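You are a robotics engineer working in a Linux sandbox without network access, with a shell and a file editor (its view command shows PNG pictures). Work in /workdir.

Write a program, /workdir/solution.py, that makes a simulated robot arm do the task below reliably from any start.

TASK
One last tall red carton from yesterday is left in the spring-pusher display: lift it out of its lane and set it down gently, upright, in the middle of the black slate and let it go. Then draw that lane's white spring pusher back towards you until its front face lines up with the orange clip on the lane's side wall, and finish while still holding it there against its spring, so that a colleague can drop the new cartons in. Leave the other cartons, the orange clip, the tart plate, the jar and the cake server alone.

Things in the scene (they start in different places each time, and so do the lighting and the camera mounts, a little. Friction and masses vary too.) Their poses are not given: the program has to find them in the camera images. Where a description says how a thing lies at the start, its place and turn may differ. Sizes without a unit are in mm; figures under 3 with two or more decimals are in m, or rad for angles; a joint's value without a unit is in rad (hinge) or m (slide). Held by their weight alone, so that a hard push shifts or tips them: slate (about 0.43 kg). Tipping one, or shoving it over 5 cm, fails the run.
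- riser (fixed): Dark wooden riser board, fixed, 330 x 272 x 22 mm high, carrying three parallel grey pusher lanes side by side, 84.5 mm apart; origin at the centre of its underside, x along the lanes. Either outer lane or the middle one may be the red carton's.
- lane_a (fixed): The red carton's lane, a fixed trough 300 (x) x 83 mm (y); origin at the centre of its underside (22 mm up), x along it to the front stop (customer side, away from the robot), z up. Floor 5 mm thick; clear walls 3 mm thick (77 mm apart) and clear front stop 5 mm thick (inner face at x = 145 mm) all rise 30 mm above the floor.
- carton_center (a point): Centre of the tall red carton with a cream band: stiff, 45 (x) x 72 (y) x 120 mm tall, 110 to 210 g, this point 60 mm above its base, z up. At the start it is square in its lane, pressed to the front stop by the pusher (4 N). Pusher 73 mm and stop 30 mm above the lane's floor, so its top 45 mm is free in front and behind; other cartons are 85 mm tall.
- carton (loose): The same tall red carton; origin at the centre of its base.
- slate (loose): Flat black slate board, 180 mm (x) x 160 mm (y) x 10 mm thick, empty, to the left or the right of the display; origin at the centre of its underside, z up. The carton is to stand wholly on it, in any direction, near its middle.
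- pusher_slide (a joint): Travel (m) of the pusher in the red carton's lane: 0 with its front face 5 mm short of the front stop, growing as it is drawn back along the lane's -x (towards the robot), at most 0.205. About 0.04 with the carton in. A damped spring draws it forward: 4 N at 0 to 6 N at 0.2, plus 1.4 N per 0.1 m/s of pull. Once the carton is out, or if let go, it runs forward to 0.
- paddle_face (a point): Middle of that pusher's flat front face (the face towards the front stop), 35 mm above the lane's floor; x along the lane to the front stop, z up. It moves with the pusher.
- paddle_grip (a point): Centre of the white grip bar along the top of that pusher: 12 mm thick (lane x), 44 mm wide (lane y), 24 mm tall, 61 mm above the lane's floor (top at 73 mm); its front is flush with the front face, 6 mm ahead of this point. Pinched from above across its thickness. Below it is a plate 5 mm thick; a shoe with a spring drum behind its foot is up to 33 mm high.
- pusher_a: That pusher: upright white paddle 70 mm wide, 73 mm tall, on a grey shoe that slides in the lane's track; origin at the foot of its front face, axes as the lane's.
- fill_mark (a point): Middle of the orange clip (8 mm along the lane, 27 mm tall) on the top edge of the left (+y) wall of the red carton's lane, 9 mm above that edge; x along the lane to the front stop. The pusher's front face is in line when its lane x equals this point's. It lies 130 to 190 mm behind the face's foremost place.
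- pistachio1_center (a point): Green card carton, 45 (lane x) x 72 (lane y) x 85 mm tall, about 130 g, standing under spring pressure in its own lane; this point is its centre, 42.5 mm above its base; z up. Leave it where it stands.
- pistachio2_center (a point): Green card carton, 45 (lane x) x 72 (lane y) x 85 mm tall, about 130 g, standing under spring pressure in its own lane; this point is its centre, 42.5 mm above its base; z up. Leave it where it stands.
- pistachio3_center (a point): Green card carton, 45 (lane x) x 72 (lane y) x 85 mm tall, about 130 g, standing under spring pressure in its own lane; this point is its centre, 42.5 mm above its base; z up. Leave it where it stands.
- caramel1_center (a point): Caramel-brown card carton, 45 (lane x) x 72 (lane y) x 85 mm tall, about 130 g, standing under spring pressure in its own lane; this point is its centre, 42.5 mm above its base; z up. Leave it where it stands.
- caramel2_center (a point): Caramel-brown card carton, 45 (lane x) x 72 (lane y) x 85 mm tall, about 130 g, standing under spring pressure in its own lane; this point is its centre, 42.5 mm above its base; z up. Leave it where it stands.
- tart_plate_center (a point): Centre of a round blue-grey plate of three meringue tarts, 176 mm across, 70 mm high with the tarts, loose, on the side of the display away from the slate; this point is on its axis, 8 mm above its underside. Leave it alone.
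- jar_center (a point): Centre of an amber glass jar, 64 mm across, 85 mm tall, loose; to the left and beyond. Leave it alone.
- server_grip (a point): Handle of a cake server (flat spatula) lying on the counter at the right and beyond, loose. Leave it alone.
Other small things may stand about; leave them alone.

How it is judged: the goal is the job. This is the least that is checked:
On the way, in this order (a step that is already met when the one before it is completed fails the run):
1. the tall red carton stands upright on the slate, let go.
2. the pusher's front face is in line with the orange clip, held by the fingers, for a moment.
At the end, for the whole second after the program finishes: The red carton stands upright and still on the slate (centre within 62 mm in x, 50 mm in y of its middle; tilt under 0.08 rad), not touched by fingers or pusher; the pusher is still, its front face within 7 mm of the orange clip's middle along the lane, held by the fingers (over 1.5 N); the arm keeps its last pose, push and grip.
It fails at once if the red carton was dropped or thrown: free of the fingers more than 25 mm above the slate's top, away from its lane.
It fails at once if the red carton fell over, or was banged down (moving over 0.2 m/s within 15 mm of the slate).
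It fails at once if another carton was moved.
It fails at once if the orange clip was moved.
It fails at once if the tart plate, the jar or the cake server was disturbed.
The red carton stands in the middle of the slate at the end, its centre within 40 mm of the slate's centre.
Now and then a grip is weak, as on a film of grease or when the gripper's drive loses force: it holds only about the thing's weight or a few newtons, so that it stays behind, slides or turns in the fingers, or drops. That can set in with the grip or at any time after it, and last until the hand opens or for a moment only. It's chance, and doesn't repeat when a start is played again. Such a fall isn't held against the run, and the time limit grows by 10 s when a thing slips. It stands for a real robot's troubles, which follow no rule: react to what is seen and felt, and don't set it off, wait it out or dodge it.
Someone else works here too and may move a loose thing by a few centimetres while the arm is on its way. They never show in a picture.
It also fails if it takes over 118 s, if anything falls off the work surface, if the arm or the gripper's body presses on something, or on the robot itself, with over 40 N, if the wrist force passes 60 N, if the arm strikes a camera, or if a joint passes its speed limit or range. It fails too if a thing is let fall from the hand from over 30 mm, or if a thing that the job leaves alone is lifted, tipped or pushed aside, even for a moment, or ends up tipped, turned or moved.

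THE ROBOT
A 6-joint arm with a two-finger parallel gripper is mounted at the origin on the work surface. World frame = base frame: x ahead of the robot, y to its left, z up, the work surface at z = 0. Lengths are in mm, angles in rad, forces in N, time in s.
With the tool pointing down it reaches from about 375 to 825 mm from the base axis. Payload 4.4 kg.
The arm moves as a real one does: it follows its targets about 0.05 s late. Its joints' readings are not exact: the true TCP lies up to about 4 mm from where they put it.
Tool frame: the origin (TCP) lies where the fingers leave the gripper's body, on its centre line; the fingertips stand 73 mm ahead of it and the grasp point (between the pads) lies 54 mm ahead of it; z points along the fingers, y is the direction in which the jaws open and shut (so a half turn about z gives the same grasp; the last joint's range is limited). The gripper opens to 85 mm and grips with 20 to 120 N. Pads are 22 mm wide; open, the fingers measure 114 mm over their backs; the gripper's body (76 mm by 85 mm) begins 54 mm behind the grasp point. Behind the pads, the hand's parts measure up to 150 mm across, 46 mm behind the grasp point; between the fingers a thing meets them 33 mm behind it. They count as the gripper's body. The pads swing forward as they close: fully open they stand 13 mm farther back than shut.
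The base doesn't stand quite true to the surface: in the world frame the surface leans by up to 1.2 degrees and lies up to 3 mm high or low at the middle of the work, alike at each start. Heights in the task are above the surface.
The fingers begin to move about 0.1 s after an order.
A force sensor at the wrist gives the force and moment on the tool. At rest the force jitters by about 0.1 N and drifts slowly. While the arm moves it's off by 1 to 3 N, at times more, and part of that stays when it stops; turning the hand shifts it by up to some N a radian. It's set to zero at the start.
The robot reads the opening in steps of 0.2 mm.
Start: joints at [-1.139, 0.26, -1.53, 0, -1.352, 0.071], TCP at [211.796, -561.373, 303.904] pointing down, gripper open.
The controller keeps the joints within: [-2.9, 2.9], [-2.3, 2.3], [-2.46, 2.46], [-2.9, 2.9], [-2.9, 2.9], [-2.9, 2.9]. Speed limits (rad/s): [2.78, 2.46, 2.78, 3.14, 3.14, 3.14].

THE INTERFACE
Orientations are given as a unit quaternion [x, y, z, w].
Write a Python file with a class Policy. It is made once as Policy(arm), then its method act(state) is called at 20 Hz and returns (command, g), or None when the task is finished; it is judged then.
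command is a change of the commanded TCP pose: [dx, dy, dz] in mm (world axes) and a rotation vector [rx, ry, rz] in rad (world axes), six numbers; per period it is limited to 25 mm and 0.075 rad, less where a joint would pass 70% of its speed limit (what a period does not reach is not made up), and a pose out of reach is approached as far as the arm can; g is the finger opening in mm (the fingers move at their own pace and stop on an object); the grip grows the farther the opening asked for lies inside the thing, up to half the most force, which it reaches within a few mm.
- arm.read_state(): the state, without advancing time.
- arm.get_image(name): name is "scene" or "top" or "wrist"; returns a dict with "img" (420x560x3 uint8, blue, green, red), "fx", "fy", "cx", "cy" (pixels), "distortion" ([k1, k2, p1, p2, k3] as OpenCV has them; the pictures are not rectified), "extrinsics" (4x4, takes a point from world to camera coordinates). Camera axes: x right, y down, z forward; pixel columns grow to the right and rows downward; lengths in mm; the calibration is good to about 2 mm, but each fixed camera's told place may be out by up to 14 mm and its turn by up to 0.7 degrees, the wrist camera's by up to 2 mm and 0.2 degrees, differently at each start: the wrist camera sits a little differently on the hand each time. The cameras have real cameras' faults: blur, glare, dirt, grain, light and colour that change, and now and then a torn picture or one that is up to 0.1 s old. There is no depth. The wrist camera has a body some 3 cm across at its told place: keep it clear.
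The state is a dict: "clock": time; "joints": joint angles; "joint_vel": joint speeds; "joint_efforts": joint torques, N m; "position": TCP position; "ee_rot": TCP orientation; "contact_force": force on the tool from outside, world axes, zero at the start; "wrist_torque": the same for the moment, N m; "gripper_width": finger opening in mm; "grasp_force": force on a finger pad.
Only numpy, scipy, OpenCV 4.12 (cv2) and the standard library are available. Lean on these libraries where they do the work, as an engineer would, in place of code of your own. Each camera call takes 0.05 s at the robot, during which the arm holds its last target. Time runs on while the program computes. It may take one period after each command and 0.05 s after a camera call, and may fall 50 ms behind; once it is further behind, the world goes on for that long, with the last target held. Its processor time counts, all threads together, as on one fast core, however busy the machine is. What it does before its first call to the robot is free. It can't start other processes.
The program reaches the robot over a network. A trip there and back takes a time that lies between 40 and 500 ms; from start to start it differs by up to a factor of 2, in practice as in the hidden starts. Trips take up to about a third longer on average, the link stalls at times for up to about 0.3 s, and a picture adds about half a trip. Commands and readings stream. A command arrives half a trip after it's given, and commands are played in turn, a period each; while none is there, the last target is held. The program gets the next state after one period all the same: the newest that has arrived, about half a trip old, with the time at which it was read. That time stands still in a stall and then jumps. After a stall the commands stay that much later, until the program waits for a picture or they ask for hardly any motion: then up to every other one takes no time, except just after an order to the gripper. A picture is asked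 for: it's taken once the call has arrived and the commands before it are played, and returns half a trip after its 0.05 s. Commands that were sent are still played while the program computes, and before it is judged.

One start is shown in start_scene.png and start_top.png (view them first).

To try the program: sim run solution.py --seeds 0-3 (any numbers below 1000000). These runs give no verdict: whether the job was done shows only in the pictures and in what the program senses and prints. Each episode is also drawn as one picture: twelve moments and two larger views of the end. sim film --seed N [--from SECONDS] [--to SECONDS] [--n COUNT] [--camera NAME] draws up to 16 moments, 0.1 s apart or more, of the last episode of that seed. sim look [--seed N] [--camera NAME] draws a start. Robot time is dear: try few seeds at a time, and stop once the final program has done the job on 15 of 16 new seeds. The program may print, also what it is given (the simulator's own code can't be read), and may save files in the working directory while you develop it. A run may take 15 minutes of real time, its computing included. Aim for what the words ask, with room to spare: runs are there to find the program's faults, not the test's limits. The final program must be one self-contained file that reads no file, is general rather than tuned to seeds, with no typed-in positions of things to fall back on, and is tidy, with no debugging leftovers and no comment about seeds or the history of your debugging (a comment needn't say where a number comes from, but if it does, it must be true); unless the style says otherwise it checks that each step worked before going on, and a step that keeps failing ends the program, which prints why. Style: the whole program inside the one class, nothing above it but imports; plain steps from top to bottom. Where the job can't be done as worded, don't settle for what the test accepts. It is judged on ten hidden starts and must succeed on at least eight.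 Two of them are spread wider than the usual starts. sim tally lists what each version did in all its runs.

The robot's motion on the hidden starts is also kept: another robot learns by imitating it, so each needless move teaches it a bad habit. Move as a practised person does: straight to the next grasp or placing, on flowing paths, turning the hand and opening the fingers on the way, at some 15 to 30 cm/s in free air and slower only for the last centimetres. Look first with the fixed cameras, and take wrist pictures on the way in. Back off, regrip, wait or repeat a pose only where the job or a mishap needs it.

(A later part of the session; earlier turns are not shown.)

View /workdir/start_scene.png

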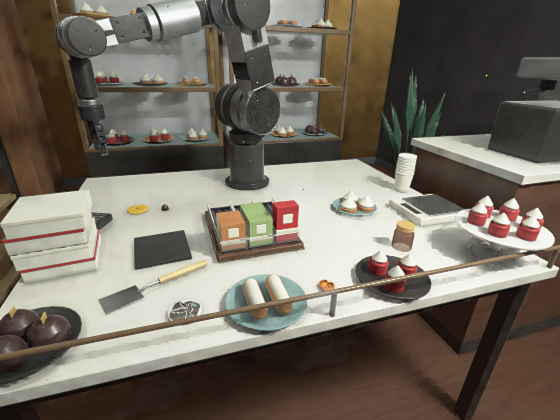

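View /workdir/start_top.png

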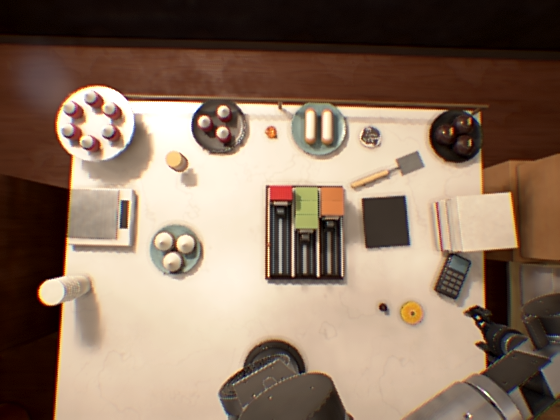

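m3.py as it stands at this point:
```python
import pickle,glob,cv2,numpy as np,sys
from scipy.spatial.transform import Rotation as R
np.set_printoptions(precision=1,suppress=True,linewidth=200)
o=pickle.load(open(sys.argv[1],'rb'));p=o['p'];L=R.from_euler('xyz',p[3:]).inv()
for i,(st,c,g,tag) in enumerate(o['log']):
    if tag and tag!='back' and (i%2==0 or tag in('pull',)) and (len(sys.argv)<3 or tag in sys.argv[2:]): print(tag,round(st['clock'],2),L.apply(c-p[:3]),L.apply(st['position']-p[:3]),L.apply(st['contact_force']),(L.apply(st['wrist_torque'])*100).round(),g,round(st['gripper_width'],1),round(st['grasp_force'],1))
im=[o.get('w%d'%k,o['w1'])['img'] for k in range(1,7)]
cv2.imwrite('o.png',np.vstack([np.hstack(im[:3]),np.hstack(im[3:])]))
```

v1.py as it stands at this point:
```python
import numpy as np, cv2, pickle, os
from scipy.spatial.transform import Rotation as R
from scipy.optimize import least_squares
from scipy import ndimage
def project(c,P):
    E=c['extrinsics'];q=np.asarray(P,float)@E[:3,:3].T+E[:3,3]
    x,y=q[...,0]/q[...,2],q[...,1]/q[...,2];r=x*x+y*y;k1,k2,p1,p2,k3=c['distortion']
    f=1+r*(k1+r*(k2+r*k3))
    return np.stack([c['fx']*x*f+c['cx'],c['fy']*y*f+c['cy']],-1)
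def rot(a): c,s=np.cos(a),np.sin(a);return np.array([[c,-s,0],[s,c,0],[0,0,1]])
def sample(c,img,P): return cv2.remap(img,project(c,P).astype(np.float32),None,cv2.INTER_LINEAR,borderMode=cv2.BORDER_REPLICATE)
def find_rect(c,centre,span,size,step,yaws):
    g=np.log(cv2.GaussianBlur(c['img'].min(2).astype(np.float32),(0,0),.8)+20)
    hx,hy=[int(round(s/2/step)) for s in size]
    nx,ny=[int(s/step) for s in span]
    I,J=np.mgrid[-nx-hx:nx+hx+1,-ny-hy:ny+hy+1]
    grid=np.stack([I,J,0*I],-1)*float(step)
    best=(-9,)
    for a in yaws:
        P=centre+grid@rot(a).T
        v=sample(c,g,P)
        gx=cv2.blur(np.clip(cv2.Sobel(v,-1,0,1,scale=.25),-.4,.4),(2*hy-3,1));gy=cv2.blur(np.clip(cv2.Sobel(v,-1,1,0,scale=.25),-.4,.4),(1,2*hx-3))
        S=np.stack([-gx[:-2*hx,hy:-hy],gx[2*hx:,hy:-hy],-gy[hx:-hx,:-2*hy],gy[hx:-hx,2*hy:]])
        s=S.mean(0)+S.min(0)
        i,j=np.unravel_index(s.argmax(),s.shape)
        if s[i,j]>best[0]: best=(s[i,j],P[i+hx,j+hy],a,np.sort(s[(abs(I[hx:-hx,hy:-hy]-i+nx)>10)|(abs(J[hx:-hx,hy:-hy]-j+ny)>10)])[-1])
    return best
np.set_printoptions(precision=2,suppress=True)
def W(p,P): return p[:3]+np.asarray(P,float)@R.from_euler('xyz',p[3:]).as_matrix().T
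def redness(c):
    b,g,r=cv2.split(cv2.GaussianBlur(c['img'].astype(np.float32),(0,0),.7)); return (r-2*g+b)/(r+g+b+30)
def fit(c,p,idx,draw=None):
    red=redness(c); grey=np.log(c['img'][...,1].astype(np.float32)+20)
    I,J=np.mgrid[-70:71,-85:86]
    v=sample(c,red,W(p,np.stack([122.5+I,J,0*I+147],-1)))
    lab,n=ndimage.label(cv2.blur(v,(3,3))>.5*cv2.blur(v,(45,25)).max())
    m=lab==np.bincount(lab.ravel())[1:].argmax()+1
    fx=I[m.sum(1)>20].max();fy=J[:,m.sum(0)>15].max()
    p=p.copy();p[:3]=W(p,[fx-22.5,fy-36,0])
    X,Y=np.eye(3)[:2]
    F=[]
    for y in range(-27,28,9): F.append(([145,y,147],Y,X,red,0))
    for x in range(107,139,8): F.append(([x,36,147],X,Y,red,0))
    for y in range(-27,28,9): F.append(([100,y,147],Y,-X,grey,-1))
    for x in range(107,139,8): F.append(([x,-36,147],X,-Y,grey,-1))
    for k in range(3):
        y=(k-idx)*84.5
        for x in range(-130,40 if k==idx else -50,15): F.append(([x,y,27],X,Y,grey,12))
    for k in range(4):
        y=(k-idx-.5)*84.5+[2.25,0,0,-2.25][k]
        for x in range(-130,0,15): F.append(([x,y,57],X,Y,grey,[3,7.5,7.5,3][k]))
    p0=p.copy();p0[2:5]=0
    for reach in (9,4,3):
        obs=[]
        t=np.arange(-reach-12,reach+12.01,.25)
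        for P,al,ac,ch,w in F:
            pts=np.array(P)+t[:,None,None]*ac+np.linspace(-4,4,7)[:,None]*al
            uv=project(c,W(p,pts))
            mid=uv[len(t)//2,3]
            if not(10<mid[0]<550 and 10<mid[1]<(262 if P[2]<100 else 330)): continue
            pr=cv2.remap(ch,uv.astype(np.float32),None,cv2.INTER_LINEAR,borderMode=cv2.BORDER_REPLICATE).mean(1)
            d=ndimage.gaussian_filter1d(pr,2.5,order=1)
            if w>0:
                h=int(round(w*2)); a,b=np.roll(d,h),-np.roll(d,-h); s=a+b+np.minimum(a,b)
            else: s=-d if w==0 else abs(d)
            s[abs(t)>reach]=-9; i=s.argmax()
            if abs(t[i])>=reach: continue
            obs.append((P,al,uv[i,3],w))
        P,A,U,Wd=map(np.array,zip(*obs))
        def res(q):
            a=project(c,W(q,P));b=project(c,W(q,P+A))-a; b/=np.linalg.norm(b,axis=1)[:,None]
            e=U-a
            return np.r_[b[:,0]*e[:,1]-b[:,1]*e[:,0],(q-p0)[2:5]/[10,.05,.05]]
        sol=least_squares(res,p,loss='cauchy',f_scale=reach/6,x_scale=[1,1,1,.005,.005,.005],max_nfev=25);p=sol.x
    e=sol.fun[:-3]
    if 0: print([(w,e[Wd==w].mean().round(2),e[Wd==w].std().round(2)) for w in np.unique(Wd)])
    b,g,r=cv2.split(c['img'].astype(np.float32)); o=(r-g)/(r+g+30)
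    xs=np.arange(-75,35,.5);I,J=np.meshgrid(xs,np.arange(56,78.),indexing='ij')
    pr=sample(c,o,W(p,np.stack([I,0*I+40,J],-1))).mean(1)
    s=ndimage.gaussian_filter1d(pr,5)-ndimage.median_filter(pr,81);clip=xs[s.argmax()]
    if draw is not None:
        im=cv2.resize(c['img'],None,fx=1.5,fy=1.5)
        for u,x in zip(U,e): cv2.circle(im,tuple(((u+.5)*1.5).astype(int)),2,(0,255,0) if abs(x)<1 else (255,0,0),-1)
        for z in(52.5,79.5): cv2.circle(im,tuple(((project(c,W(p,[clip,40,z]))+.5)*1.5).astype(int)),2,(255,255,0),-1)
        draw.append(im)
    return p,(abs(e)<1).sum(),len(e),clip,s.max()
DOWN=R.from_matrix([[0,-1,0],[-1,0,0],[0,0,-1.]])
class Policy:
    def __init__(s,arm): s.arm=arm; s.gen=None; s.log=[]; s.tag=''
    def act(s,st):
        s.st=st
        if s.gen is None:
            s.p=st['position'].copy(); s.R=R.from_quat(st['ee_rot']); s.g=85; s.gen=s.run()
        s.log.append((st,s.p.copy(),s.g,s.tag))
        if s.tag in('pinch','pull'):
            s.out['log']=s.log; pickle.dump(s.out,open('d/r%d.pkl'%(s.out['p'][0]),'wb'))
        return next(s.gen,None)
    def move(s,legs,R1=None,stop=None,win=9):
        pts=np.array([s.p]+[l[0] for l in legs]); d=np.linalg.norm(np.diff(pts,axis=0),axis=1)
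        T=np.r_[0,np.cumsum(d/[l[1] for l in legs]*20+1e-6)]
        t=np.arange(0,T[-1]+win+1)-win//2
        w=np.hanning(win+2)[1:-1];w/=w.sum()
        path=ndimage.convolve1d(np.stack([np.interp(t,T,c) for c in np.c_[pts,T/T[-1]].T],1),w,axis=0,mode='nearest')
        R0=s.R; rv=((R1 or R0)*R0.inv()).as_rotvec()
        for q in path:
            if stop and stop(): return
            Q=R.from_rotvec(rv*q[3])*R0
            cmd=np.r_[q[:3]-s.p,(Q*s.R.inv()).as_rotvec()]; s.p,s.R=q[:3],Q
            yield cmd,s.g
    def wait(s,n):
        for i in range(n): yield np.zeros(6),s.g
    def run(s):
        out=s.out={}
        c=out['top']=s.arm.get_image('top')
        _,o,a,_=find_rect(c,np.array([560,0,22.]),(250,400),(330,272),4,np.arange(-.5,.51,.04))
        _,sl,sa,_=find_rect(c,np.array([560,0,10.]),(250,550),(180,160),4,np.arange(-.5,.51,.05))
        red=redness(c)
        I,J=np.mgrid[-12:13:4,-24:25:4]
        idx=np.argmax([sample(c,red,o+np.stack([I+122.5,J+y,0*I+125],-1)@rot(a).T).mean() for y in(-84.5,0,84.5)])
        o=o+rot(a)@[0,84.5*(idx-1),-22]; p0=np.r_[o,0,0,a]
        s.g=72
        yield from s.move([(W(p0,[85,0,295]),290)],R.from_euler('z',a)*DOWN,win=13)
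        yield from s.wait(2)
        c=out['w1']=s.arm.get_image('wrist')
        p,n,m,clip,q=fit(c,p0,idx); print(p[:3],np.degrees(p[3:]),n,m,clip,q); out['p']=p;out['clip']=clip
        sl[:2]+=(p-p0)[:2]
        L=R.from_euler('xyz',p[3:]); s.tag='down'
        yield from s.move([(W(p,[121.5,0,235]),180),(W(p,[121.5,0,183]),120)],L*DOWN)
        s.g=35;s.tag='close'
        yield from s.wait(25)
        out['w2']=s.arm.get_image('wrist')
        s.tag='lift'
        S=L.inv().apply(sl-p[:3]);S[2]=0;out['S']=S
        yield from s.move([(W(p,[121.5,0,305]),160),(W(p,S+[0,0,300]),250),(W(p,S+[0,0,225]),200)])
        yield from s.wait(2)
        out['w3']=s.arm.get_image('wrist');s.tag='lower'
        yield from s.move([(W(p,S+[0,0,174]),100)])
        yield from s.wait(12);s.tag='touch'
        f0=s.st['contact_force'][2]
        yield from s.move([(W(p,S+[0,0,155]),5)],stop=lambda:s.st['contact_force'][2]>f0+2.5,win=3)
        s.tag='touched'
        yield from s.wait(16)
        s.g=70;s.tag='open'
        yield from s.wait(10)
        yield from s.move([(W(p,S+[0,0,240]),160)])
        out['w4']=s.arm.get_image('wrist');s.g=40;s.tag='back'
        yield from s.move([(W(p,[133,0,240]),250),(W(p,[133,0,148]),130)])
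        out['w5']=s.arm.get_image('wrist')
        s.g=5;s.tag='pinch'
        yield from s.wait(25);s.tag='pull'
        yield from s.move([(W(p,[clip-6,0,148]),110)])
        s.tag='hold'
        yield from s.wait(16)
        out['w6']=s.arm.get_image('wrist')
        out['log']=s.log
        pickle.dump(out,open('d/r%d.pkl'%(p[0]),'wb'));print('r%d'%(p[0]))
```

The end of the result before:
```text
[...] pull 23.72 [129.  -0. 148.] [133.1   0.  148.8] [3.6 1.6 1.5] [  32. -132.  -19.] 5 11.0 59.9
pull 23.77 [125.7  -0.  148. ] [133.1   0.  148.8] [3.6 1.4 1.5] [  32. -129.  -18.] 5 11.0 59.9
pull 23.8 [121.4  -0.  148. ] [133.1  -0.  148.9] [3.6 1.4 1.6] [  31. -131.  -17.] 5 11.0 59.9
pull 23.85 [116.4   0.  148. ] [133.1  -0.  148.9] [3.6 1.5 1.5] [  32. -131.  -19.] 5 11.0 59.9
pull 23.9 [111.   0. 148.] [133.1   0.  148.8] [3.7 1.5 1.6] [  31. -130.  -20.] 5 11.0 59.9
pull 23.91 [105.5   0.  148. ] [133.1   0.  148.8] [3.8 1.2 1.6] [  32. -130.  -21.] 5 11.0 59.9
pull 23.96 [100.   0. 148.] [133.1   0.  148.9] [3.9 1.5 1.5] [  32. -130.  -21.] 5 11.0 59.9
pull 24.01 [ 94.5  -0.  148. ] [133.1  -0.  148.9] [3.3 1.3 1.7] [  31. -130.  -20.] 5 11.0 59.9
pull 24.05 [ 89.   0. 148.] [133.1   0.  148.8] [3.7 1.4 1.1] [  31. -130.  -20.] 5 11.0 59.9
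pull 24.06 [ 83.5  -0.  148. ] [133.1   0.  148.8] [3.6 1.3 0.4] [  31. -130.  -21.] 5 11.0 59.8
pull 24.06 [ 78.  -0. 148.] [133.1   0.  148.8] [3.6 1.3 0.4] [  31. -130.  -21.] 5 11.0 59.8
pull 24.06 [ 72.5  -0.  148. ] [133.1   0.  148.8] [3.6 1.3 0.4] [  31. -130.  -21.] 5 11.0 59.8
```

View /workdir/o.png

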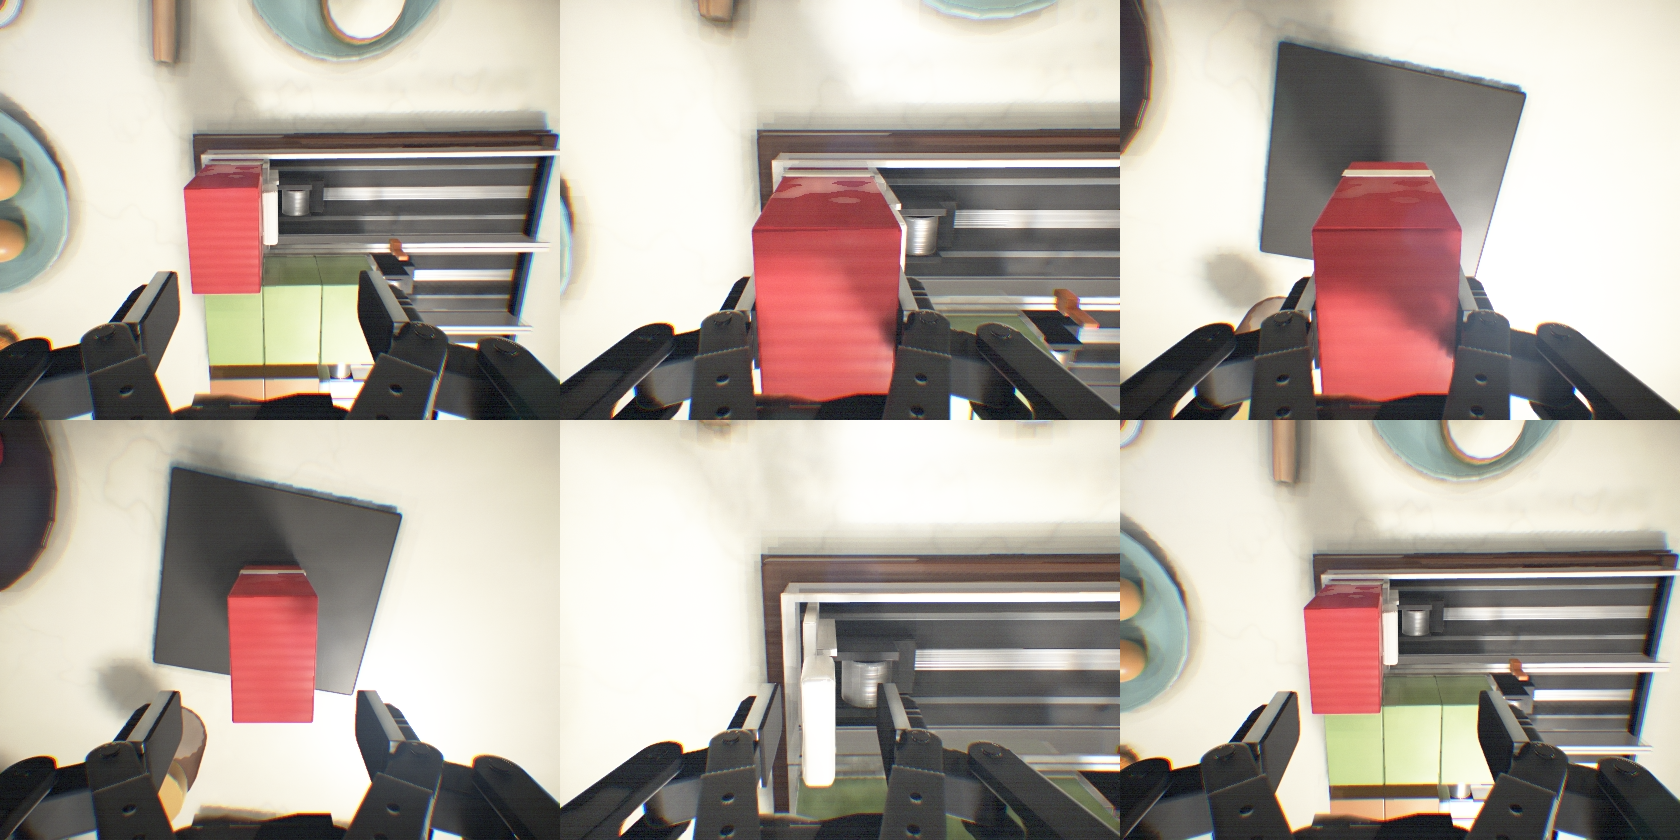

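```bash
cd /workdir; python3 - <<'E'
s=open('v1.py').read()
s=s.replace("""        s.g=35;s.tag='close'
        yield from s.wait(25)
""","""        s.g=48;s.tag='close'
        yield from s.wait(8)
        for s.g in (46,45.5,45,44.5,44,43.5): yield from s.wait(6)
        yield from s.wait(8)
""").replace("""        s.g=5;s.tag='pinch'
        yield from s.wait(25)""","""        s.g=15;s.tag='pinch'
        yield from s.wait(8)
        for s.g in (13,12.5,12,11.5,11,10.5,10,11.4): yield from s.wait(6)
        yield from s.wait(8)""").replace("""        yield from s.move([(W(p,S+[0,0,174]),100)])
        yield from s.wait(12);s.tag='touch'
        f0=s.st['contact_force'][2]
        yield from s.move([(W(p,S+[0,0,155]),5)],stop=lambda:s.st['contact_force'][2]>f0+2.5,win=3)
""","""        s.g=44.3
        yield from s.move([(W(p,S+[0,0,180]),100),(W(p,S+[0,0,164]),20)])
""")
open('v1.py','w').write(s)
E
sim run v1.py --seeds 0;python3 m3.py d/r474.pkl close lower touched pinch pull hold
```

View /workdir/o.png

```text
seed 0: stopped at 14.98 s: the force at the wrist passed 60 N (14.98 s, 0.09 s of it while the program computed)
  peaks (forces smoothed over 0.04 s; joint_speed as a share of its limit): {'wrist_N': 62.14, 'joint_speed': 0.21}
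  printed:
    [ 474.35 -205.99    1.32] [-0.58  0.85  8.78] 47 49 -14.0 0.15987961
seed 0 drawn, picture: /workdir/pics/film_23_0.png
1 run
close 5.34 [121.5  -0.  183. ] [121.3   0.4 204. ] [ 0.1 -0.1 -0. ] [2. 0. 1.] 35 71.9 0.0
close 5.39 [121.5  -0.  183. ] [121.3   0.2 199.9] [-0.2  0.5 -0.5] [ 1. -0. -1.] 35 71.9 0.0
close 5.47 [121.5  -0.  183. ] [121.4  -0.1 193.7] [-0.1 -0.1  0.1] [-0. -2. -0.] 35 71.9 0.0
close 5.66 [121.5  -0.  183. ] [121.1  -0.2 183.3] [ 0.4  0.1 -0.3] [ 1. -1.  0.] 35 71.9 0.0
close 5.7 [121.5  -0.  183. ] [121.   -0.2 182.5] [ 0.  -0.  -0.1] [-0. -1. -1.] 35 71.9 0.0
close 5.8 [121.5  -0.  183. ] [121.   -0.2 182.2] [ 0.1 -0.  -0.2] [ 2. -2. -1.] 35 71.9 0.0
close 5.95 [121.5  -0.  183. ] [121.   -0.2 182.2] [ 0.3 -0.1 -0.1] [-0. -3. -0.] 35 55.4 0.0
close 5.97 [121.5  -0.  183. ] [121.   -0.2 182.2] [0.2 0.  0.1] [ 1. -3. -0.] 35 51.5 0.0
close 6.07 [121.5  -0.  183. ] [121.6  -0.4 182.5] [ 2.4  6.9 39.4] [ 120. -103.   -1.] 35 44.3 57.8
close 6.25 [121.5  -0.  183. ] [121.6  -0.4 182.5] [ 2.3  7.  40.2] [120. -99.  -1.] 35 44.3 57.8
close 6.37 [121.5  -0.  183. ] [121.6  -0.4 182.5] [ 2.3  6.9 40.2] [119. -99.  -2.] 35 44.3 57.8
close 6.41 [121.5  -0.  183. ] [121.6  -0.4 182.5] [ 2.4  7.  40.1] [119. -98.  -1.] 35 44.3 57.8
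lower 11.82 [189.1 467.9 224.9] [189.  467.6 224.5] [ 0.3 -0.1 -1.6] [ 3. -2. -0.] 35 44.3 61.4
lower 11.92 [189.1 467.9 223.4] [189.  467.6 224.5] [ 0.2 -0.1 -1.4] [ 2. -2. -0.] 35 44.3 61.4
lower 12.03 [189.1 467.9 218.4] [189.  467.6 224.5] [ 0.2 -0.1 -1.4] [ 1. -2. -1.] 35 44.3 61.4
lower 12.13 [189.1 467.9 209.9] [189.  467.6 224.5] [ 0.1  0.  -1.6] [ 2. -2.  1.] 35 44.3 61.4
lower 12.23 [189.1 467.9 200. ] [189.  467.6 224.7] [ 0.2  0.2 -1.4] [ 1. -1.  0.] 35 44.3 61.4
lower 12.32 [189.1 467.9 190.1] [189.1 467.6 225.3] [ 0.1  0.3 -1.3] [ 3. -3.  0.] 35 44.3 61.4
lower 12.43 [189.1 467.9 181.4] [190.1 468.  225.5] [-0.1  0.3 -1.2] [1. 0. 1.] 35 44.3 61.4
lower 12.53 [189.1 467.9 176. ] [191.4 468.5 224.1] [ 0.3  0.9 -0.4] [ 1. -2. -0.] 35 44.3 61.4
lower 12.63 [189.1 467.9 174.2] [190.7 468.3 219.1] [-0.7  0.2 -0.2] [-1.  2. -0.] 35 44.3 61.4
lower 12.73 [189.1 467.9 174. ] [190.6 468.4 209.4] [-0.1 -0.4 -0.6] [ 2. -2. -0.] 35 44.3 61.4
lower 12.82 [189.1 467.9 174. ] [189.6 468.  196.9] [-0.  -0.  -1.5] [ 2. -0.  0.] 35 44.3 61.4
lower 12.91 [189.1 467.9 174. ] [188.6 467.7 185.5] [ 0.1 -0.2 -2.3] [ 1. -2. -0.] 35 44.3 61.4
lower 13.01 [189.1 467.9 174. ] [187.7 467.4 175.4] [ 0.2 -0.8 -2.1] [ 0. -3.  0.] 35 44.3 61.4
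lower 13.11 [189.1 467.9 174. ] [187.7 467.2 171.3] [ 0.2  0.3 -2.1] [ 2. -3.  1.] 35 44.3 61.4
lower 13.22 [189.1 467.9 174. ] [188.2 467.  171.2] [-0.1 -0.2 -1.4] [ 2. -4. -1.] 35 44.3 61.4
lower 13.34 [189.1 467.9 174. ] [188.2 467.  171.2] [ 0.1  0.1 -1.3] [-1. -3. -0.] 35 44.3 61.4
touched 15.54 [189.1 467.9 164.3] [189.5 467.5 168. ] [-2.8  0.4 17.4] [ 8. 45. -2.] 35 44.3 63.1
touched 15.62 [189.1 467.9 164.3] [189.6 467.6 168. ] [-3.7 -0.7 18.2] [-16.  81.  -5.] 35 44.3 63.2
touched 15.72 [189.1 467.9 164.3] [189.9 467.7 168. ] [-4.1 -1.4 18. ] [-30.  84.  -6.] 35 44.3 63.3
touched 15.82 [189.1 467.9 164.3] [190.1 467.7 167.9] [-6.  -1.6 30.1] [-35. 121.  -7.] 35 44.3 64.2
touched 15.93 [189.1 467.9 164.3] [190.1 467.7 167.9] [-6.8 -1.3 41.7] [-30. 134.  -8.] 35 44.3 65.4
touched 16.03 [189.1 467.9 164.3] [190.1 467.7 167.9] [-7.  -1.4 41.6] [-29. 134.  -7.] 35 44.3 65.4
touched 16.12 [189.1 467.9 164.3] [190.1 467.7 167.9] [-6.8 -1.3 41.4] [-29. 134.  -8.] 35 44.3 65.4
touched 16.22 [189.1 467.9 164.3] [190.1 467.7 167.9] [-7.  -1.3 41.7] [-30. 133.  -8.] 35 44.3 65.4
pinch 22.15 [133.   0. 148.] [132.1   0.2 145.7] [-0.   0.2 -0.1] [-0. -1. -1.] 5 39.9 0.0
pinch 22.42 [133.   0. 148.] [132.7   0.1 147.6] [ 0.   0.1 -0. ] [ 1. -1.  0.] 5 39.9 0.0
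pinch 22.48 [133.   0. 148.] [132.9   0.1 148.2] [-0.  -0.2  0.2] [ 2. -1. -1.] 5 39.9 0.0
pinch 22.58 [133.   0. 148.] [133.    0.  148.6] [ 0.2  0.1 -0. ] [ 0. -1.  1.] 5 39.9 0.0
pinch 22.72 [133.   0. 148.] [133.    0.  148.6] [ 0.1 -0.1  0.1] [ 1. -3. -1.] 5 39.9 0.0
pinch 22.82 [133.   0. 148.] [133.    0.  148.6] [ 0.3  0.4 -0.4] [ 1. -2. -1.] 5 29.3 0.0
pinch 22.89 [133.   0. 148.] [133.    0.  148.6] [ 0.3  0.  -0. ] [ 1. -1. -0.] 5 19.1 0.0
pinch 22.92 [133.   0. 148.] [133.1   0.  148.6] [7.1 0.2 0.6] [   8. -107.   -2.] 5 15.5 2.2
pinch 23.02 [133.   0. 148.] [133.1   0.  148.8] [3.6 1.7 7.5] [  34. -134.  -21.] 5 11.0 60.9
pinch 23.19 [133.   0. 148.] [133.1   0.  148.8] [3.7 1.3 1.7] [  30. -131.  -20.] 5 11.0 59.9
pinch 23.29 [133.   0. 148.] [133.1   0.  148.8] [3.8 1.5 1.5] [  31. -131.  -20.] 5 11.0 59.9
pinch 23.4 [133.   0. 148.] [133.1   0.  148.8] [3.7 1.4 1.6] [  32. -130.  -21.] 5 11.0 59.9
pull 23.52 [133.   0. 148.] [133.1  -0.  148.8] [3.5 1.6 1.5] [  31. -130.  -20.] 5 11.0 59.9
pull 23.57 [132.9   0.  148. ] [133.1   0.  148.8] [3.7 1.4 1.5] [  33. -131.  -20.] 5 11.0 59.9
pull 23.62 [132.4   0.  148. ] [133.1   0.  148.8] [3.5 1.5 1.4] [  33. -131.  -19.] 5 11.0 59.9
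pull 23.67 [131.2  -0.  148. ] [133.1   0.  148.8] [3.6 1.4 1.3] [  32. -131.  -20.] 5 11.0 59.9
pull 23.72 [129.  -0. 148.] [133.1   0.  148.8] [3.6 1.6 1.5] [  32. -132.  -19.] 5 11.0 59.9
pull 23.77 [125.7  -0.  148. ] [133.1   0.  148.8] [3.6 1.4 1.5] [  32. -129.  -18.] 5 11.0 59.9
pull 23.8 [121.4  -0.  148. ] [133.1  -0.  148.9] [3.6 1.4 1.6] [  31. -131.  -17.] 5 11.0 59.9
pull 23.85 [116.4   0.  148. ] [133.1  -0.  148.9] [3.6 1.5 1.5] [  32. -131.  -19.] 5 11.0 59.9
pull 23.9 [111.   0. 148.] [133.1   0.  148.8] [3.7 1.5 1.6] [  31. -130.  -20.] 5 11.0 59.9
pull 23.91 [105.5   0.  148. ] [133.1   0.  148.8] [3.8 1.2 1.6] [  32. -130.  -21.] 5 11.0 59.9
pull 23.96 [100.   0. 148.] [133.1   0.  148.9] [3.9 1.5 1.5] [  32. -130.  -21.] 5 11.0 59.9
pull 24.01 [ 94.5  -0.  148. ] [133.1  -0.  148.9] [3.3 1.3 1.7] [  31. -130.  -20.] 5 11.0 59.9
pull 24.05 [ 89.   0. 148.] [133.1   0.  148.8] [3.7 1.4 1.1] [  31. -130.  -20.] 5 11.0 59.9
pull 24.06 [ 83.5  -0.  148. ] [133.1   0.  148.8] [3.6 1.3 0.4] [  31. -130.  -21.] 5 11.0 59.8
pull 24.06 [ 78.  -0. 148.] [133.1   0.  148.8] [3.6 1.3 0.4] [  31. -130.  -21.] 5 11.0 59.8
pull 24.06 [ 72.5  -0.  148. ] [133.1   0.  148.8] [3.6 1.3 0.4] [  31. -130.  -21.] 5 11.0 59.8
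```

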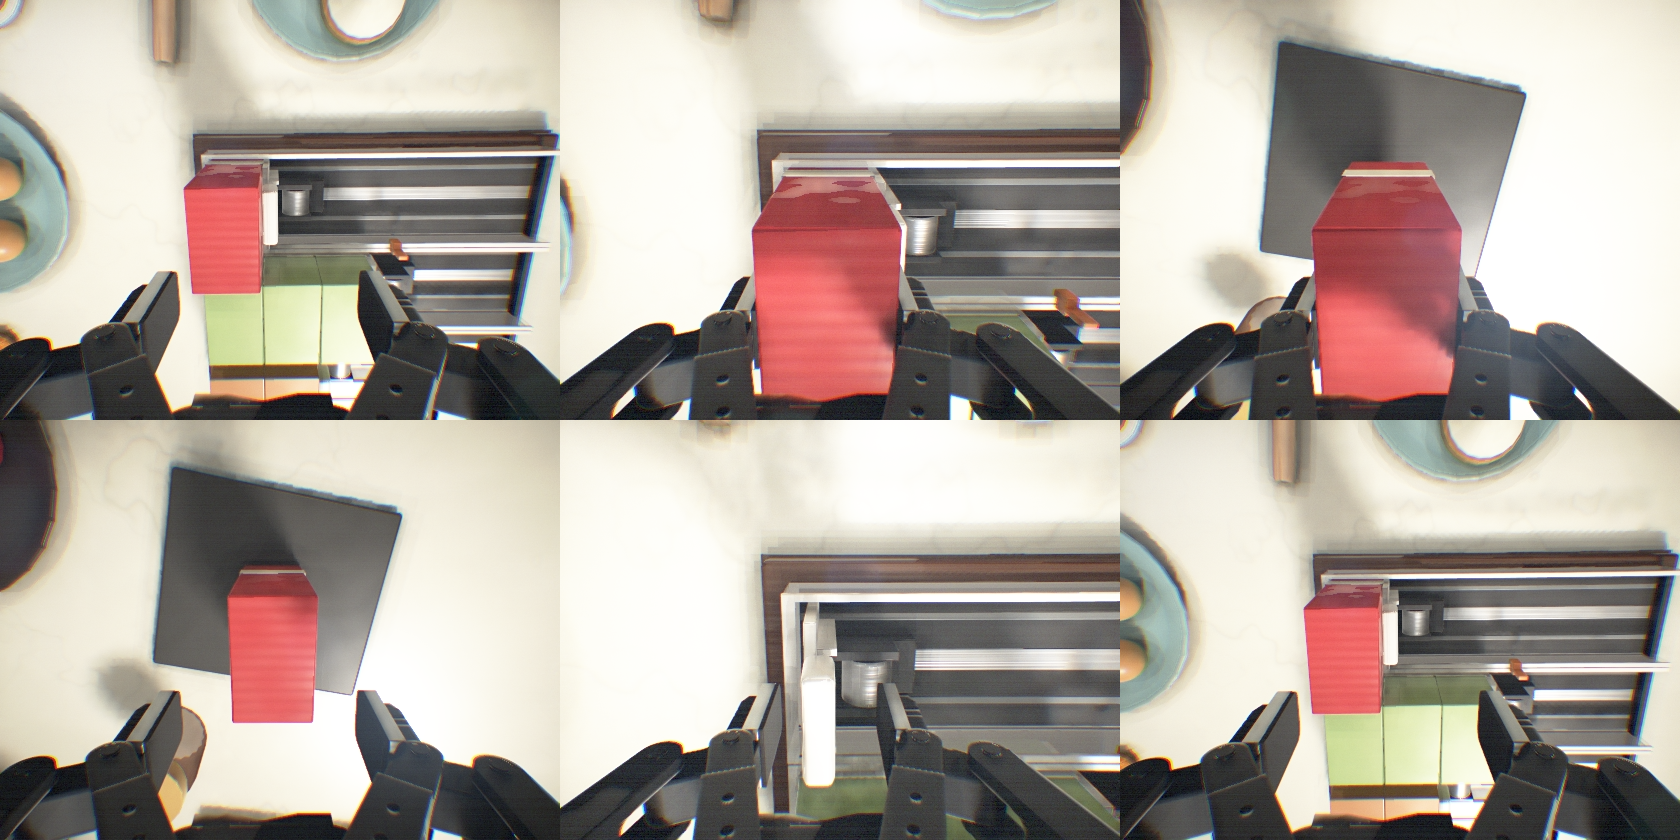

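```bash
cd /workdir; python3 - <<'E'
s=open('v1.py').read()
s=s.replace("if s.tag in('pinch','pull'):","if s.tag and (len(s.log)%2==0):").replace("(W(p,S+[0,0,164]),20)","(W(p,S+[0,0,168]),20)")
open('v1.py','w').write(s)
E
sim run v1.py --seeds 0;python3 m3.py d/r474.pkl close lower touched pinch pull hold
```

```text
seed 0: ran (29.53 s, 0.12 s of it while the program computed)
  peaks (forces smoothed over 0.04 s; joint_speed as a share of its limit): {'wrist_N': 54.12, 'joint_speed': 0.21}
  printed:
    [ 474.58 -206.08    1.54] [-0.62  0.68  8.69] 48 50 -14.0 0.16406903
    r474
seed 0 drawn, picture: /workdir/pics/film_24_0.png
1 run
close 5.35 [121.5   0.  183. ] [121.4   0.3 204.5] [0.3 0.1 0.6] [1. 0. 0.] 48 71.9 0.0
close 5.39 [121.5   0.  183. ] [121.4   0.1 201.2] [-0.2  0.6 -0.5] [ 1. -0. -1.] 48 71.9 0.0
close 5.48 [121.5   0.  183. ] [121.5  -0.3 194.1] [-0.2 -0.5  0. ] [ 2. -2.  1.] 48 71.9 0.0
close 5.67 [121.5   0.  183. ] [121.   -0.3 183.2] [ 0.4 -0.1  0. ] [ 0. -2.  1.] 48 71.9 0.0
close 5.71 [121.5   0.  183. ] [120.9  -0.2 182.3] [ 0.3 -0.5 -0.1] [ 0. -2. -0.] 46 71.9 0.0
close 5.81 [121.5   0.  183. ] [120.9  -0.2 182. ] [ 0.3  0.2 -0.2] [-0. -2. -1.] 46 71.9 0.0
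close 5.96 [121.5   0.  183. ] [120.9  -0.3 182. ] [ 0.1  0.1 -0.3] [-1. -2.  0.] 46 55.4 0.0
close 5.97 [121.5   0.  183. ] [120.9  -0.2 182. ] [0.2 0.  0.1] [ 1. -3. -0.] 45.5 52.8 0.0
close 6.08 [121.5   0.  183. ] [121.4  -0.4 182.1] [5.7 1.6 4.6] [  33. -120.    3.] 45.5 48.0 2.8
close 6.26 [121.5   0.  183. ] [121.4  -0.4 182.1] [10.1  1.3  7.7] [  25. -191.    2.] 45.5 47.5 4.2
close 6.38 [121.5   0.  183. ] [121.4  -0.4 182.1] [8.7 0.4 9. ] [   8. -185.   -2.] 45 46.2 4.3
close 6.41 [121.5   0.  183. ] [121.4  -0.4 182.1] [8.6 0.4 9.1] [   6. -182.   -1.] 45 46.2 4.3
close 6.51 [121.5   0.  183. ] [121.4  -0.4 182.1] [8.4 0.2 9.1] [   7. -183.   -2.] 45 46.2 4.3
close 6.67 [121.5   0.  183. ] [121.4  -0.4 182.1] [8.6 0.6 9.8] [  13. -187.   -2.] 44.5 45.6 4.4
close 6.77 [121.5   0.  183. ] [121.4  -0.4 182.1] [8.7 0.5 9.7] [  14. -188.   -1.] 44.5 45.6 4.4
close 6.85 [121.5   0.  183. ] [121.4  -0.4 182.1] [8.8 0.5 9.8] [  12. -186.   -2.] 44.5 45.6 4.4
close 6.93 [121.5   0.  183. ] [121.5  -0.4 182.1] [ 9.2  0.9 11.5] [  15. -204.   -2.] 44 45.3 11.8
close 7.05 [121.5   0.  183. ] [121.5  -0.4 182.1] [ 9.2  0.7 11.4] [  15. -203.   -3.] 44 45.3 11.8
close 7.17 [121.5   0.  183. ] [121.4  -0.4 182.1] [ 9.1  0.9 11.4] [  17. -203.   -2.] 44 45.3 11.8
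close 7.27 [121.5   0.  183. ] [121.5  -0.4 182.2] [10.6  1.7 16.3] [  30. -259.   -3.] 43.5 44.9 22.5
close 7.38 [121.5   0.  183. ] [121.5  -0.4 182.2] [11.   1.4 16.3] [  31. -258.   -2.] 43.5 44.9 22.5
close 7.44 [121.5   0.  183. ] [121.5  -0.4 182.2] [10.7  1.7 16.3] [  31. -256.   -3.] 43.5 44.9 22.5
close 7.54 [121.5   0.  183. ] [121.5  -0.4 182.2] [10.4  1.3 21.9] [  17. -267.   -3.] 43.5 44.7 34.8
close 7.66 [121.5   0.  183. ] [121.6  -0.3 182.2] [ 8.4 -4.2 21.2] [ -80. -228.   -8.] 43.5 44.7 34.8
close 7.75 [121.5   0.  183. ] [121.6  -0.3 182.2] [ 8.3 -4.3 21.1] [ -80. -228.   -8.] 43.5 44.7 34.8
close 7.85 [121.5   0.  183. ] [121.6  -0.4 182.3] [ 9.3  1.1 26.3] [  18. -269.   -6.] 43.5 44.5 48.4
lower 13.03 [189.  467.9 225. ] [189.  467.8 224.8] [ 0.2 -0.3 -1.4] [ 1. -2.  1.] 44.3 44.5 48.3
lower 13.14 [189.  467.9 224.5] [189.  467.7 224.7] [ 0.3 -0.1 -1.2] [ 3. -3.  1.] 44.3 44.5 48.3
lower 13.24 [189.  467.9 221.4] [189.  467.7 224.8] [ 0.2 -0.1 -1.3] [ 3. -3. -0.] 44.3 44.5 48.3
lower 13.36 [189.  467.9 214.5] [189.  467.7 224.8] [ 0.1  0.1 -1.4] [ 1. -2.  1.] 44.3 44.5 48.3
lower 13.43 [189.  467.9 205. ] [189.  467.7 224.8] [ 0.2 -0.  -1.3] [ 2. -3.  1.] 44.3 44.5 48.3
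lower 13.53 [189.  467.9 195.1] [189.  467.7 224.8] [ 0.2 -0.2 -1.2] [ 2. -3. -1.] 44.3 44.5 48.3
lower 13.59 [189.  467.9 186.3] [189.2 467.8 224.8] [ 0.1 -0.1 -1.5] [ 2. -3.  0.] 44.3 44.5 45.8
lower 13.69 [189.  467.9 180.3] [189.9 468.  224.5] [ 0.4  0.3 -1. ] [ 1. -2.  1.] 44.3 44.5 45.8
lower 13.85 [189.  467.9 177.1] [190.7 468.3 219.3] [-0.2  0.1 -0.5] [-1. -3.  1.] 44.3 44.5 45.8
lower 13.93 [189.  467.9 175. ] [190.5 468.3 212.8] [-0.2 -0.7 -0.5] [ 0. -0.  0.] 44.3 44.5 45.8
lower 14.03 [189.  467.9 173. ] [189.6 468.  200.2] [-0.8 -0.3 -1.1] [ 2. -0.  1.] 44.3 44.5 45.8
lower 14.12 [189.  467.9 171. ] [188.5 467.6 186.9] [ 0.1  0.3 -1.7] [ 1. -2.  1.] 44.3 44.5 45.9
lower 14.24 [189.  467.9 169.3] [187.7 467.2 176.5] [-0.1 -0.1 -2.1] [ 1. -1. -0.] 44.3 44.5 45.9
lower 14.34 [189.  467.9 168.3] [188.  467.3 174. ] [-0.  -0.1 -1.7] [ 2. -3.  0.] 44.3 44.5 45.9
lower 14.46 [189.  467.9 168. ] [188.9 467.7 173.8] [ 0.2 -0.2 -1.4] [-0. -1. -0.] 44.3 44.5 45.9
lower 14.56 [189.  467.9 168. ] [189.3 467.9 173.2] [ 0.2 -0.2 -1.2] [ 2. -2. -1.] 44.3 44.5 45.9
touched 14.66 [189.  467.9 168. ] [189.4 467.9 172.4] [-0.2 -0.1 -1.5] [-0. -2. -0.] 44.3 44.5 45.8
touched 14.72 [189.  467.9 168. ] [189.4 467.9 171.8] [ 0.1 -0.2 -1.4] [ 2. -2.  0.] 44.3 44.5 45.9
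touched 14.82 [189.  467.9 168. ] [189.3 467.9 170.8] [-0.   0.1 -1.2] [ 1. -2.  0.] 44.3 44.5 45.8
touched 14.93 [189.  467.9 168. ] [189.1 467.8 169.2] [ 0.2 -0.1 -1.5] [ 2. -1.  1.] 44.3 44.5 45.9
touched 15.03 [189.  467.9 168. ] [188.9 467.8 168.4] [ 0.1 -0.2 -1.4] [ 1. -2.  1.] 44.3 44.5 45.9
touched 15.13 [189.  467.9 168. ] [188.9 467.7 168.2] [ 0.2  0.1 -1.2] [-0. -2.  0.] 44.3 44.5 45.9
touched 15.25 [189.  467.9 168. ] [188.9 467.7 168.2] [ 0.1  0.1 -1.1] [ 3. -3. -0.] 44.3 44.5 45.9
touched 15.35 [189.  467.9 168. ] [188.9 467.7 168.2] [ 0.1 -0.2 -1.1] [ 0. -2.  0.] 44.3 44.5 45.9
pinch 21.52 [133.  -0. 148.] [132.4   0.3 146.5] [-0.1 -0.   0.1] [ 3. -2. -1.] 15 39.9 0.0
pinch 21.63 [133.  -0. 148.] [132.8   0.1 147.8] [ 0.2 -0.  -0.2] [ 1. -1. -0.] 15 39.9 0.0
pinch 21.73 [133.  -0. 148.] [133.    0.1 148.4] [ 0.2 -0.   0.2] [ 1. -2.  0.] 15 39.9 0.0
pinch 21.82 [133.  -0. 148.] [133.    0.  148.6] [ 0.3  0.  -0.1] [-0. -2.  1.] 15 39.9 0.0
pinch 21.91 [133.  -0. 148.] [133.    0.  148.6] [ 0.2  0.1 -0. ] [ 1. -2.  0.] 13 39.9 0.0
pinch 22.01 [133.  -0. 148.] [133.    0.  148.6] [ 0.3  0.1 -0.1] [ 1. -3. -0.] 13 39.4 0.0
pinch 22.07 [133.  -0. 148.] [133.    0.  148.6] [ 0.1  0.1 -0.3] [ 1. -0. -2.] 13 30.4 0.0
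pinch 22.15 [133.  -0. 148.] [133.    0.  148.6] [-0.   0.2 -0.3] [ 3. -1.  1.] 12.5 19.1 0.0
pinch 22.15 [133.  -0. 148.] [133.    0.  148.6] [-0.   0.2 -0.3] [ 3. -1.  1.] 12.5 19.1 0.0
pinch 22.43 [133.  -0. 148.] [133.    0.  148.6] [4.2 0.5 0.7] [  5. -77.  -2.] 12.5 15.1 1.9
pinch 22.5 [133.  -0. 148.] [133.1   0.  148.6] [4.2 0.6 0.7] [  9. -78.  -2.] 12 13.1 2.0
pinch 22.63 [133.  -0. 148.] [133.1   0.  148.7] [4.1 0.5 0.6] [ 10. -78.   1.] 12 13.1 2.0
pinch 22.73 [133.  -0. 148.] [133.    0.  148.6] [4.  0.8 0.8] [  8. -80.  -1.] 12 13.1 2.0
pinch 22.84 [133.  -0. 148.] [133.1   0.  148.7] [4.2 0.5 0.8] [  9. -77.  -1.] 11.5 13.1 2.0
pinch 22.89 [133.  -0. 148.] [133.1   0.  148.7] [4.2 0.6 0.9] [ 10. -79.  -3.] 11.5 12.5 2.0
pinch 22.93 [133.  -0. 148.] [133.1   0.  148.7] [4.1 0.7 0.7] [ 10. -79.  -0.] 11.5 12.5 2.0
pinch 23.03 [133.  -0. 148.] [133.    0.  148.6] [4.  0.6 0.8] [  9. -78.  -1.] 11 12.5 2.0
pinch 23.21 [133.  -0. 148.] [133.1   0.  148.7] [4.1 0.8 2.2] [ 15. -91.  -6.] 11 12.1 8.0
pinch 23.31 [133.  -0. 148.] [133.1   0.  148.7] [4.1 1.  2.2] [ 15. -90.  -6.] 11 12.1 8.0
pinch 23.42 [133.  -0. 148.] [133.1   0.  148.7] [3.9 0.9 2.2] [ 16. -91.  -6.] 10.5 12.1 8.0
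pinch 23.53 [133.  -0. 148.] [133.1   0.  148.7] [3.9 1.3 4.9] [  22. -109.   -9.] 10.5 12.0 18.1
pinch 23.63 [133.  -0. 148.] [133.1   0.  148.7] [3.9 1.  4.8] [  22. -109.   -9.] 10.5 12.0 18.1
pinch 23.73 [133.  -0. 148.] [133.1   0.  148.7] [3.8 1.1 4.8] [  23. -109.   -9.] 10 12.0 18.1
pinch 23.81 [133.  -0. 148.] [133.1   0.  148.7] [3.7 1.5 7.5] [  28. -123.  -12.] 10 11.6 29.2
pinch 23.91 [133.  -0. 148.] [133.1   0.  148.7] [4.  1.3 7.7] [  29. -126.  -12.] 10 11.6 29.2
pinch 23.98 [133.  -0. 148.] [133.1   0.  148.7] [3.7 1.4 7.6] [  30. -123.  -12.] 11.4 11.6 29.2
pinch 24.05 [133.  -0. 148.] [133.1   0.  148.7] [3.9 1.5 7.5] [  29. -124.  -12.] 11.4 11.6 29.2
pinch 24.06 [133.  -0. 148.] [133.1   0.  148.7] [ 3.7  1.7 10. ] [  33. -133.  -15.] 11.4 11.4 36.1
pinch 24.34 [133.  -0. 148.] [133.1   0.  148.7] [ 3.6  1.6 10.5] [  36. -135.  -16.] 11.4 11.4 41.3
pinch 24.41 [133.  -0. 148.] [133.1   0.  148.7] [ 3.3  2.3 13.1] [  41. -134.  -18.] 11.4 11.2 54.2
pinch 24.49 [133.  -0. 148.] [133.1   0.  148.7] [ 3.6  2.1 13.2] [  41. -134.  -18.] 11.4 11.2 54.3
pinch 24.57 [133.  -0. 148.] [133.1   0.  148.7] [ 3.4  2.  13.1] [  41. -133.  -17.] 11.4 11.2 54.3
pull 24.72 [133.  -0. 148.] [133.1   0.  148.7] [ 3.6  1.7 10. ] [  36. -138.  -16.] 11.4 11.4 41.1
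pull 24.77 [132.9  -0.  148. ] [133.1   0.  148.7] [3.7 1.5 8.8] [  31. -130.  -14.] 11.4 11.6 33.3
pull 24.81 [132.4  -0.  148. ] [133.1   0.  148.7] [3.6 1.6 8.6] [  32. -131.  -13.] 11.4 11.6 33.2
pull 24.86 [131.2  -0.  148. ] [133.1   0.  148.7] [4.  1.6 8.7] [  31. -130.  -14.] 11.4 11.6 33.2
pull 24.91 [129.  -0. 148.] [133.1   0.  148.7] [3.6 1.6 8.7] [  32. -129.  -13.] 11.4 11.6 33.2
pull 24.98 [125.7  -0.  148. ] [133.1   0.  148.7] [3.8 1.6 8.8] [  32. -130.  -12.] 11.4 11.6 33.2
pull 25.03 [121.4  -0.  148. ] [133.1   0.  148.7] [3.8 1.7 8.7] [  31. -130.  -13.] 11.4 11.6 33.2
pull 25.08 [116.4  -0.  148. ] [133.1   0.  148.7] [3.7 1.7 8.5] [  31. -130.  -13.] 11.4 11.6 33.2
pull 25.13 [111.  -0. 148.] [133.1   0.  148.7] [3.8 1.6 8.6] [  32. -130.  -13.] 11.4 11.6 33.2
pull 25.18 [105.5  -0.  148. ] [133.1   0.  148.7] [3.7 1.5 8.7] [  32. -130.  -13.] 11.4 11.6 33.2
pull 25.22 [100.  -0. 148.] [133.1   0.  148.7] [3.8 1.5 8.8] [  32. -130.  -14.] 11.4 11.6 33.2
pull 25.22 [ 94.5  -0.  148. ] [133.1   0.  148.7] [3.8 1.5 8.8] [  32. -130.  -14.] 11.4 11.6 33.2
pull 25.26 [ 89.  -0. 148.] [133.1   0.  148.7] [3.7 1.7 8.6] [  31. -131.  -15.] 11.4 11.6 33.2
pull 25.31 [ 83.5  -0.  148. ] [133.1   0.  148.7] [3.8 1.5 8.9] [  31. -129.  -13.] 11.4 11.6 33.2
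pull 25.36 [ 78.  -0. 148.] [133.1   0.  148.7] [3.9 1.6 8.5] [  32. -129.  -13.] 11.4 11.6 33.2
pull 25.47 [ 72.5  -0.  148. ] [133.3  -0.  148.9] [  4.2   2.8 -20.6] [  54. -116.  -12.] 11.4 11.6 28.4
pull 25.54 [ 67.  -0. 148.] [132.3   0.3 148.8] [ 5.1 -6.4  0.9] [-115. -132.  -17.] 11.4 11.6 31.0
pull 25.59 [ 61.5  -0.  148. ] [130.2   0.5 148.7] [  5.9 -11.5   5. ] [-202. -141.  -21.] 11.4 11.6 31.9
pull 25.64 [ 56.  -0. 148.] [126.8   0.7 148.7] [  5.6 -16.7  -4.5] [-309. -145.  -32.] 11.4 11.6 31.0
pull 25.66 [ 50.5  -0.  148. ] [125.3   0.8 148.7] [  5.8 -17.4  -6.9] [-329. -146.  -31.] 11.4 11.6 30.7
pull 25.68 [ 45.  -0. 148.] [122.8   0.8 148.7] [  5.1 -18.8  -9.3] [-350. -150.  -32.] 11.4 11.6 30.4
pull 25.73 [ 39.5  -0.  148. ] [117.1   0.9 148.6] [  5.2 -20.  -15.1] [-378. -155.  -32.] 11.4 11.6 29.6
pull 25.78 [ 34.  -0. 148.] [110.8   1.  148.6] [  6.6 -21.5 -25.9] [-407. -154.  -29.] 11.4 11.6 28.2
pull 25.78 [ 28.5  -0.  148. ] [110.8   1.  148.6] [  6.6 -21.5 -25.9] [-407. -154.  -29.] 11.4 11.6 28.2
pull 25.78 [ 23.  -0. 148.] [110.8   1.  148.6] [  6.6 -21.5 -25.9] [-407. -154.  -29.] 11.4 11.6 28.2
pull 25.98 [ 17.5   0.  148. ] [ 87.9   1.1 148.3] [  6.  -23.5 -40.8] [-443. -161.  -28.] 11.4 11.6 26.0
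pull 26.02 [ 12.  -0. 148.] [ 82.4   1.1 148.3] [  6.3 -23.3 -40.7] [-429. -162.  -27.] 11.4 11.6 26.1
pull 26.07 [  6.5  -0.  148. ] [ 77.    1.1 148.2] [  6.7 -22.9 -39.9] [-418. -162.  -27.] 11.4 11.6 26.2
pull 26.13 [  1.  -0. 148.] [ 70.7   1.1 148.1] [  7.4 -22.5 -41.3] [-412. -164.  -28.] 11.4 11.6 26.2
pull 26.18 [ -4.3  -0.  148. ] [ 65.2   1.1 148. ] [  6.8 -22.3 -42.4] [-412. -166.  -27.] 11.4 11.6 26.1
pull 26.23 [ -9.2  -0.  148. ] [ 59.7   1.2 147.9] [  7.1 -22.4 -43.4] [-413. -169.  -28.] 11.4 11.6 25.9
pull 26.24 [-13.3  -0.  148. ] [ 58.8   1.2 147.9] [  6.6 -22.3 -43.2] [-413. -167.  -26.] 11.4 11.6 25.9
pull 26.29 [-16.4  -0.  148. ] [ 53.2   1.2 147.8] [  7.3 -22.1 -45.5] [-417. -168.  -27.] 11.4 11.6 25.7
pull 26.34 [-18.4  -0.  148. ] [ 47.6   1.2 147.8] [  7.5 -23.2 -47.1] [-421. -171.  -26.] 11.4 11.6 25.5
pull 26.44 [-19.5  -0.  148. ] [ 36.5   1.3 147.6] [  7.5 -22.2 -48.2] [-400. -171.  -26.] 11.4 11.6 25.5
pull 26.49 [-19.9  -0.  148. ] [ 31.    1.3 147.6] [  7.9 -20.1 -47. ] [-375. -175.  -24.] 11.4 11.6 25.6
pull 26.53 [-20.  -0. 148.] [ 26.4   1.4 147.6] [  8.3 -19.7 -49. ] [-363. -177.  -24.] 11.4 11.6 25.5
pull 26.56 [-20.  -0. 148.] [ 23.6   1.4 147.6] [  8.2 -18.6 -47.4] [-342. -179.  -23.] 11.4 11.6 25.6
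hold 26.61 [-20.  -0. 148.] [ 18.2   1.4 147.6] [  7.7 -17.  -46.1] [-316. -179.  -22.] 11.4 11.6 25.5
hold 26.73 [-20.  -0. 148.] [  4.4   1.6 147.6] [  7.6 -16.3 -49.4] [-286. -180.  -22.] 11.4 11.6 25.2
hold 26.83 [-20.  -0. 148.] [ -6.2   1.7 147.7] [  6.5 -13.5 -48.7] [-250. -179.  -21.] 11.4 11.6 25.0
hold 26.92 [-20.  -0. 148.] [-13.6   1.8 148.1] [  7.4 -10.9 -48.2] [-207. -172.  -19.] 11.4 11.6 24.4
hold 26.92 [-20.  -0. 148.] [-13.6   1.8 148.1] [  7.4 -10.9 -48.2] [-207. -172.  -19.] 11.4 11.6 24.4
hold 27.12 [-20.  -0. 148.] [-19.4   2.1 149.2] [  6.9  -5.1 -46.9] [ -94. -153.  -19.] 11.4 11.6 22.8
hold 27.18 [-20.  -0. 148.] [-19.4   2.1 149.2] [  6.7  -5.2 -47. ] [ -95. -148.  -20.] 11.4 11.6 22.8
hold 27.28 [-20.  -0. 148.] [-19.4   2.1 149.2] [  6.5  -5.1 -47. ] [ -94. -150.  -19.] 11.4 11.6 22.8
```

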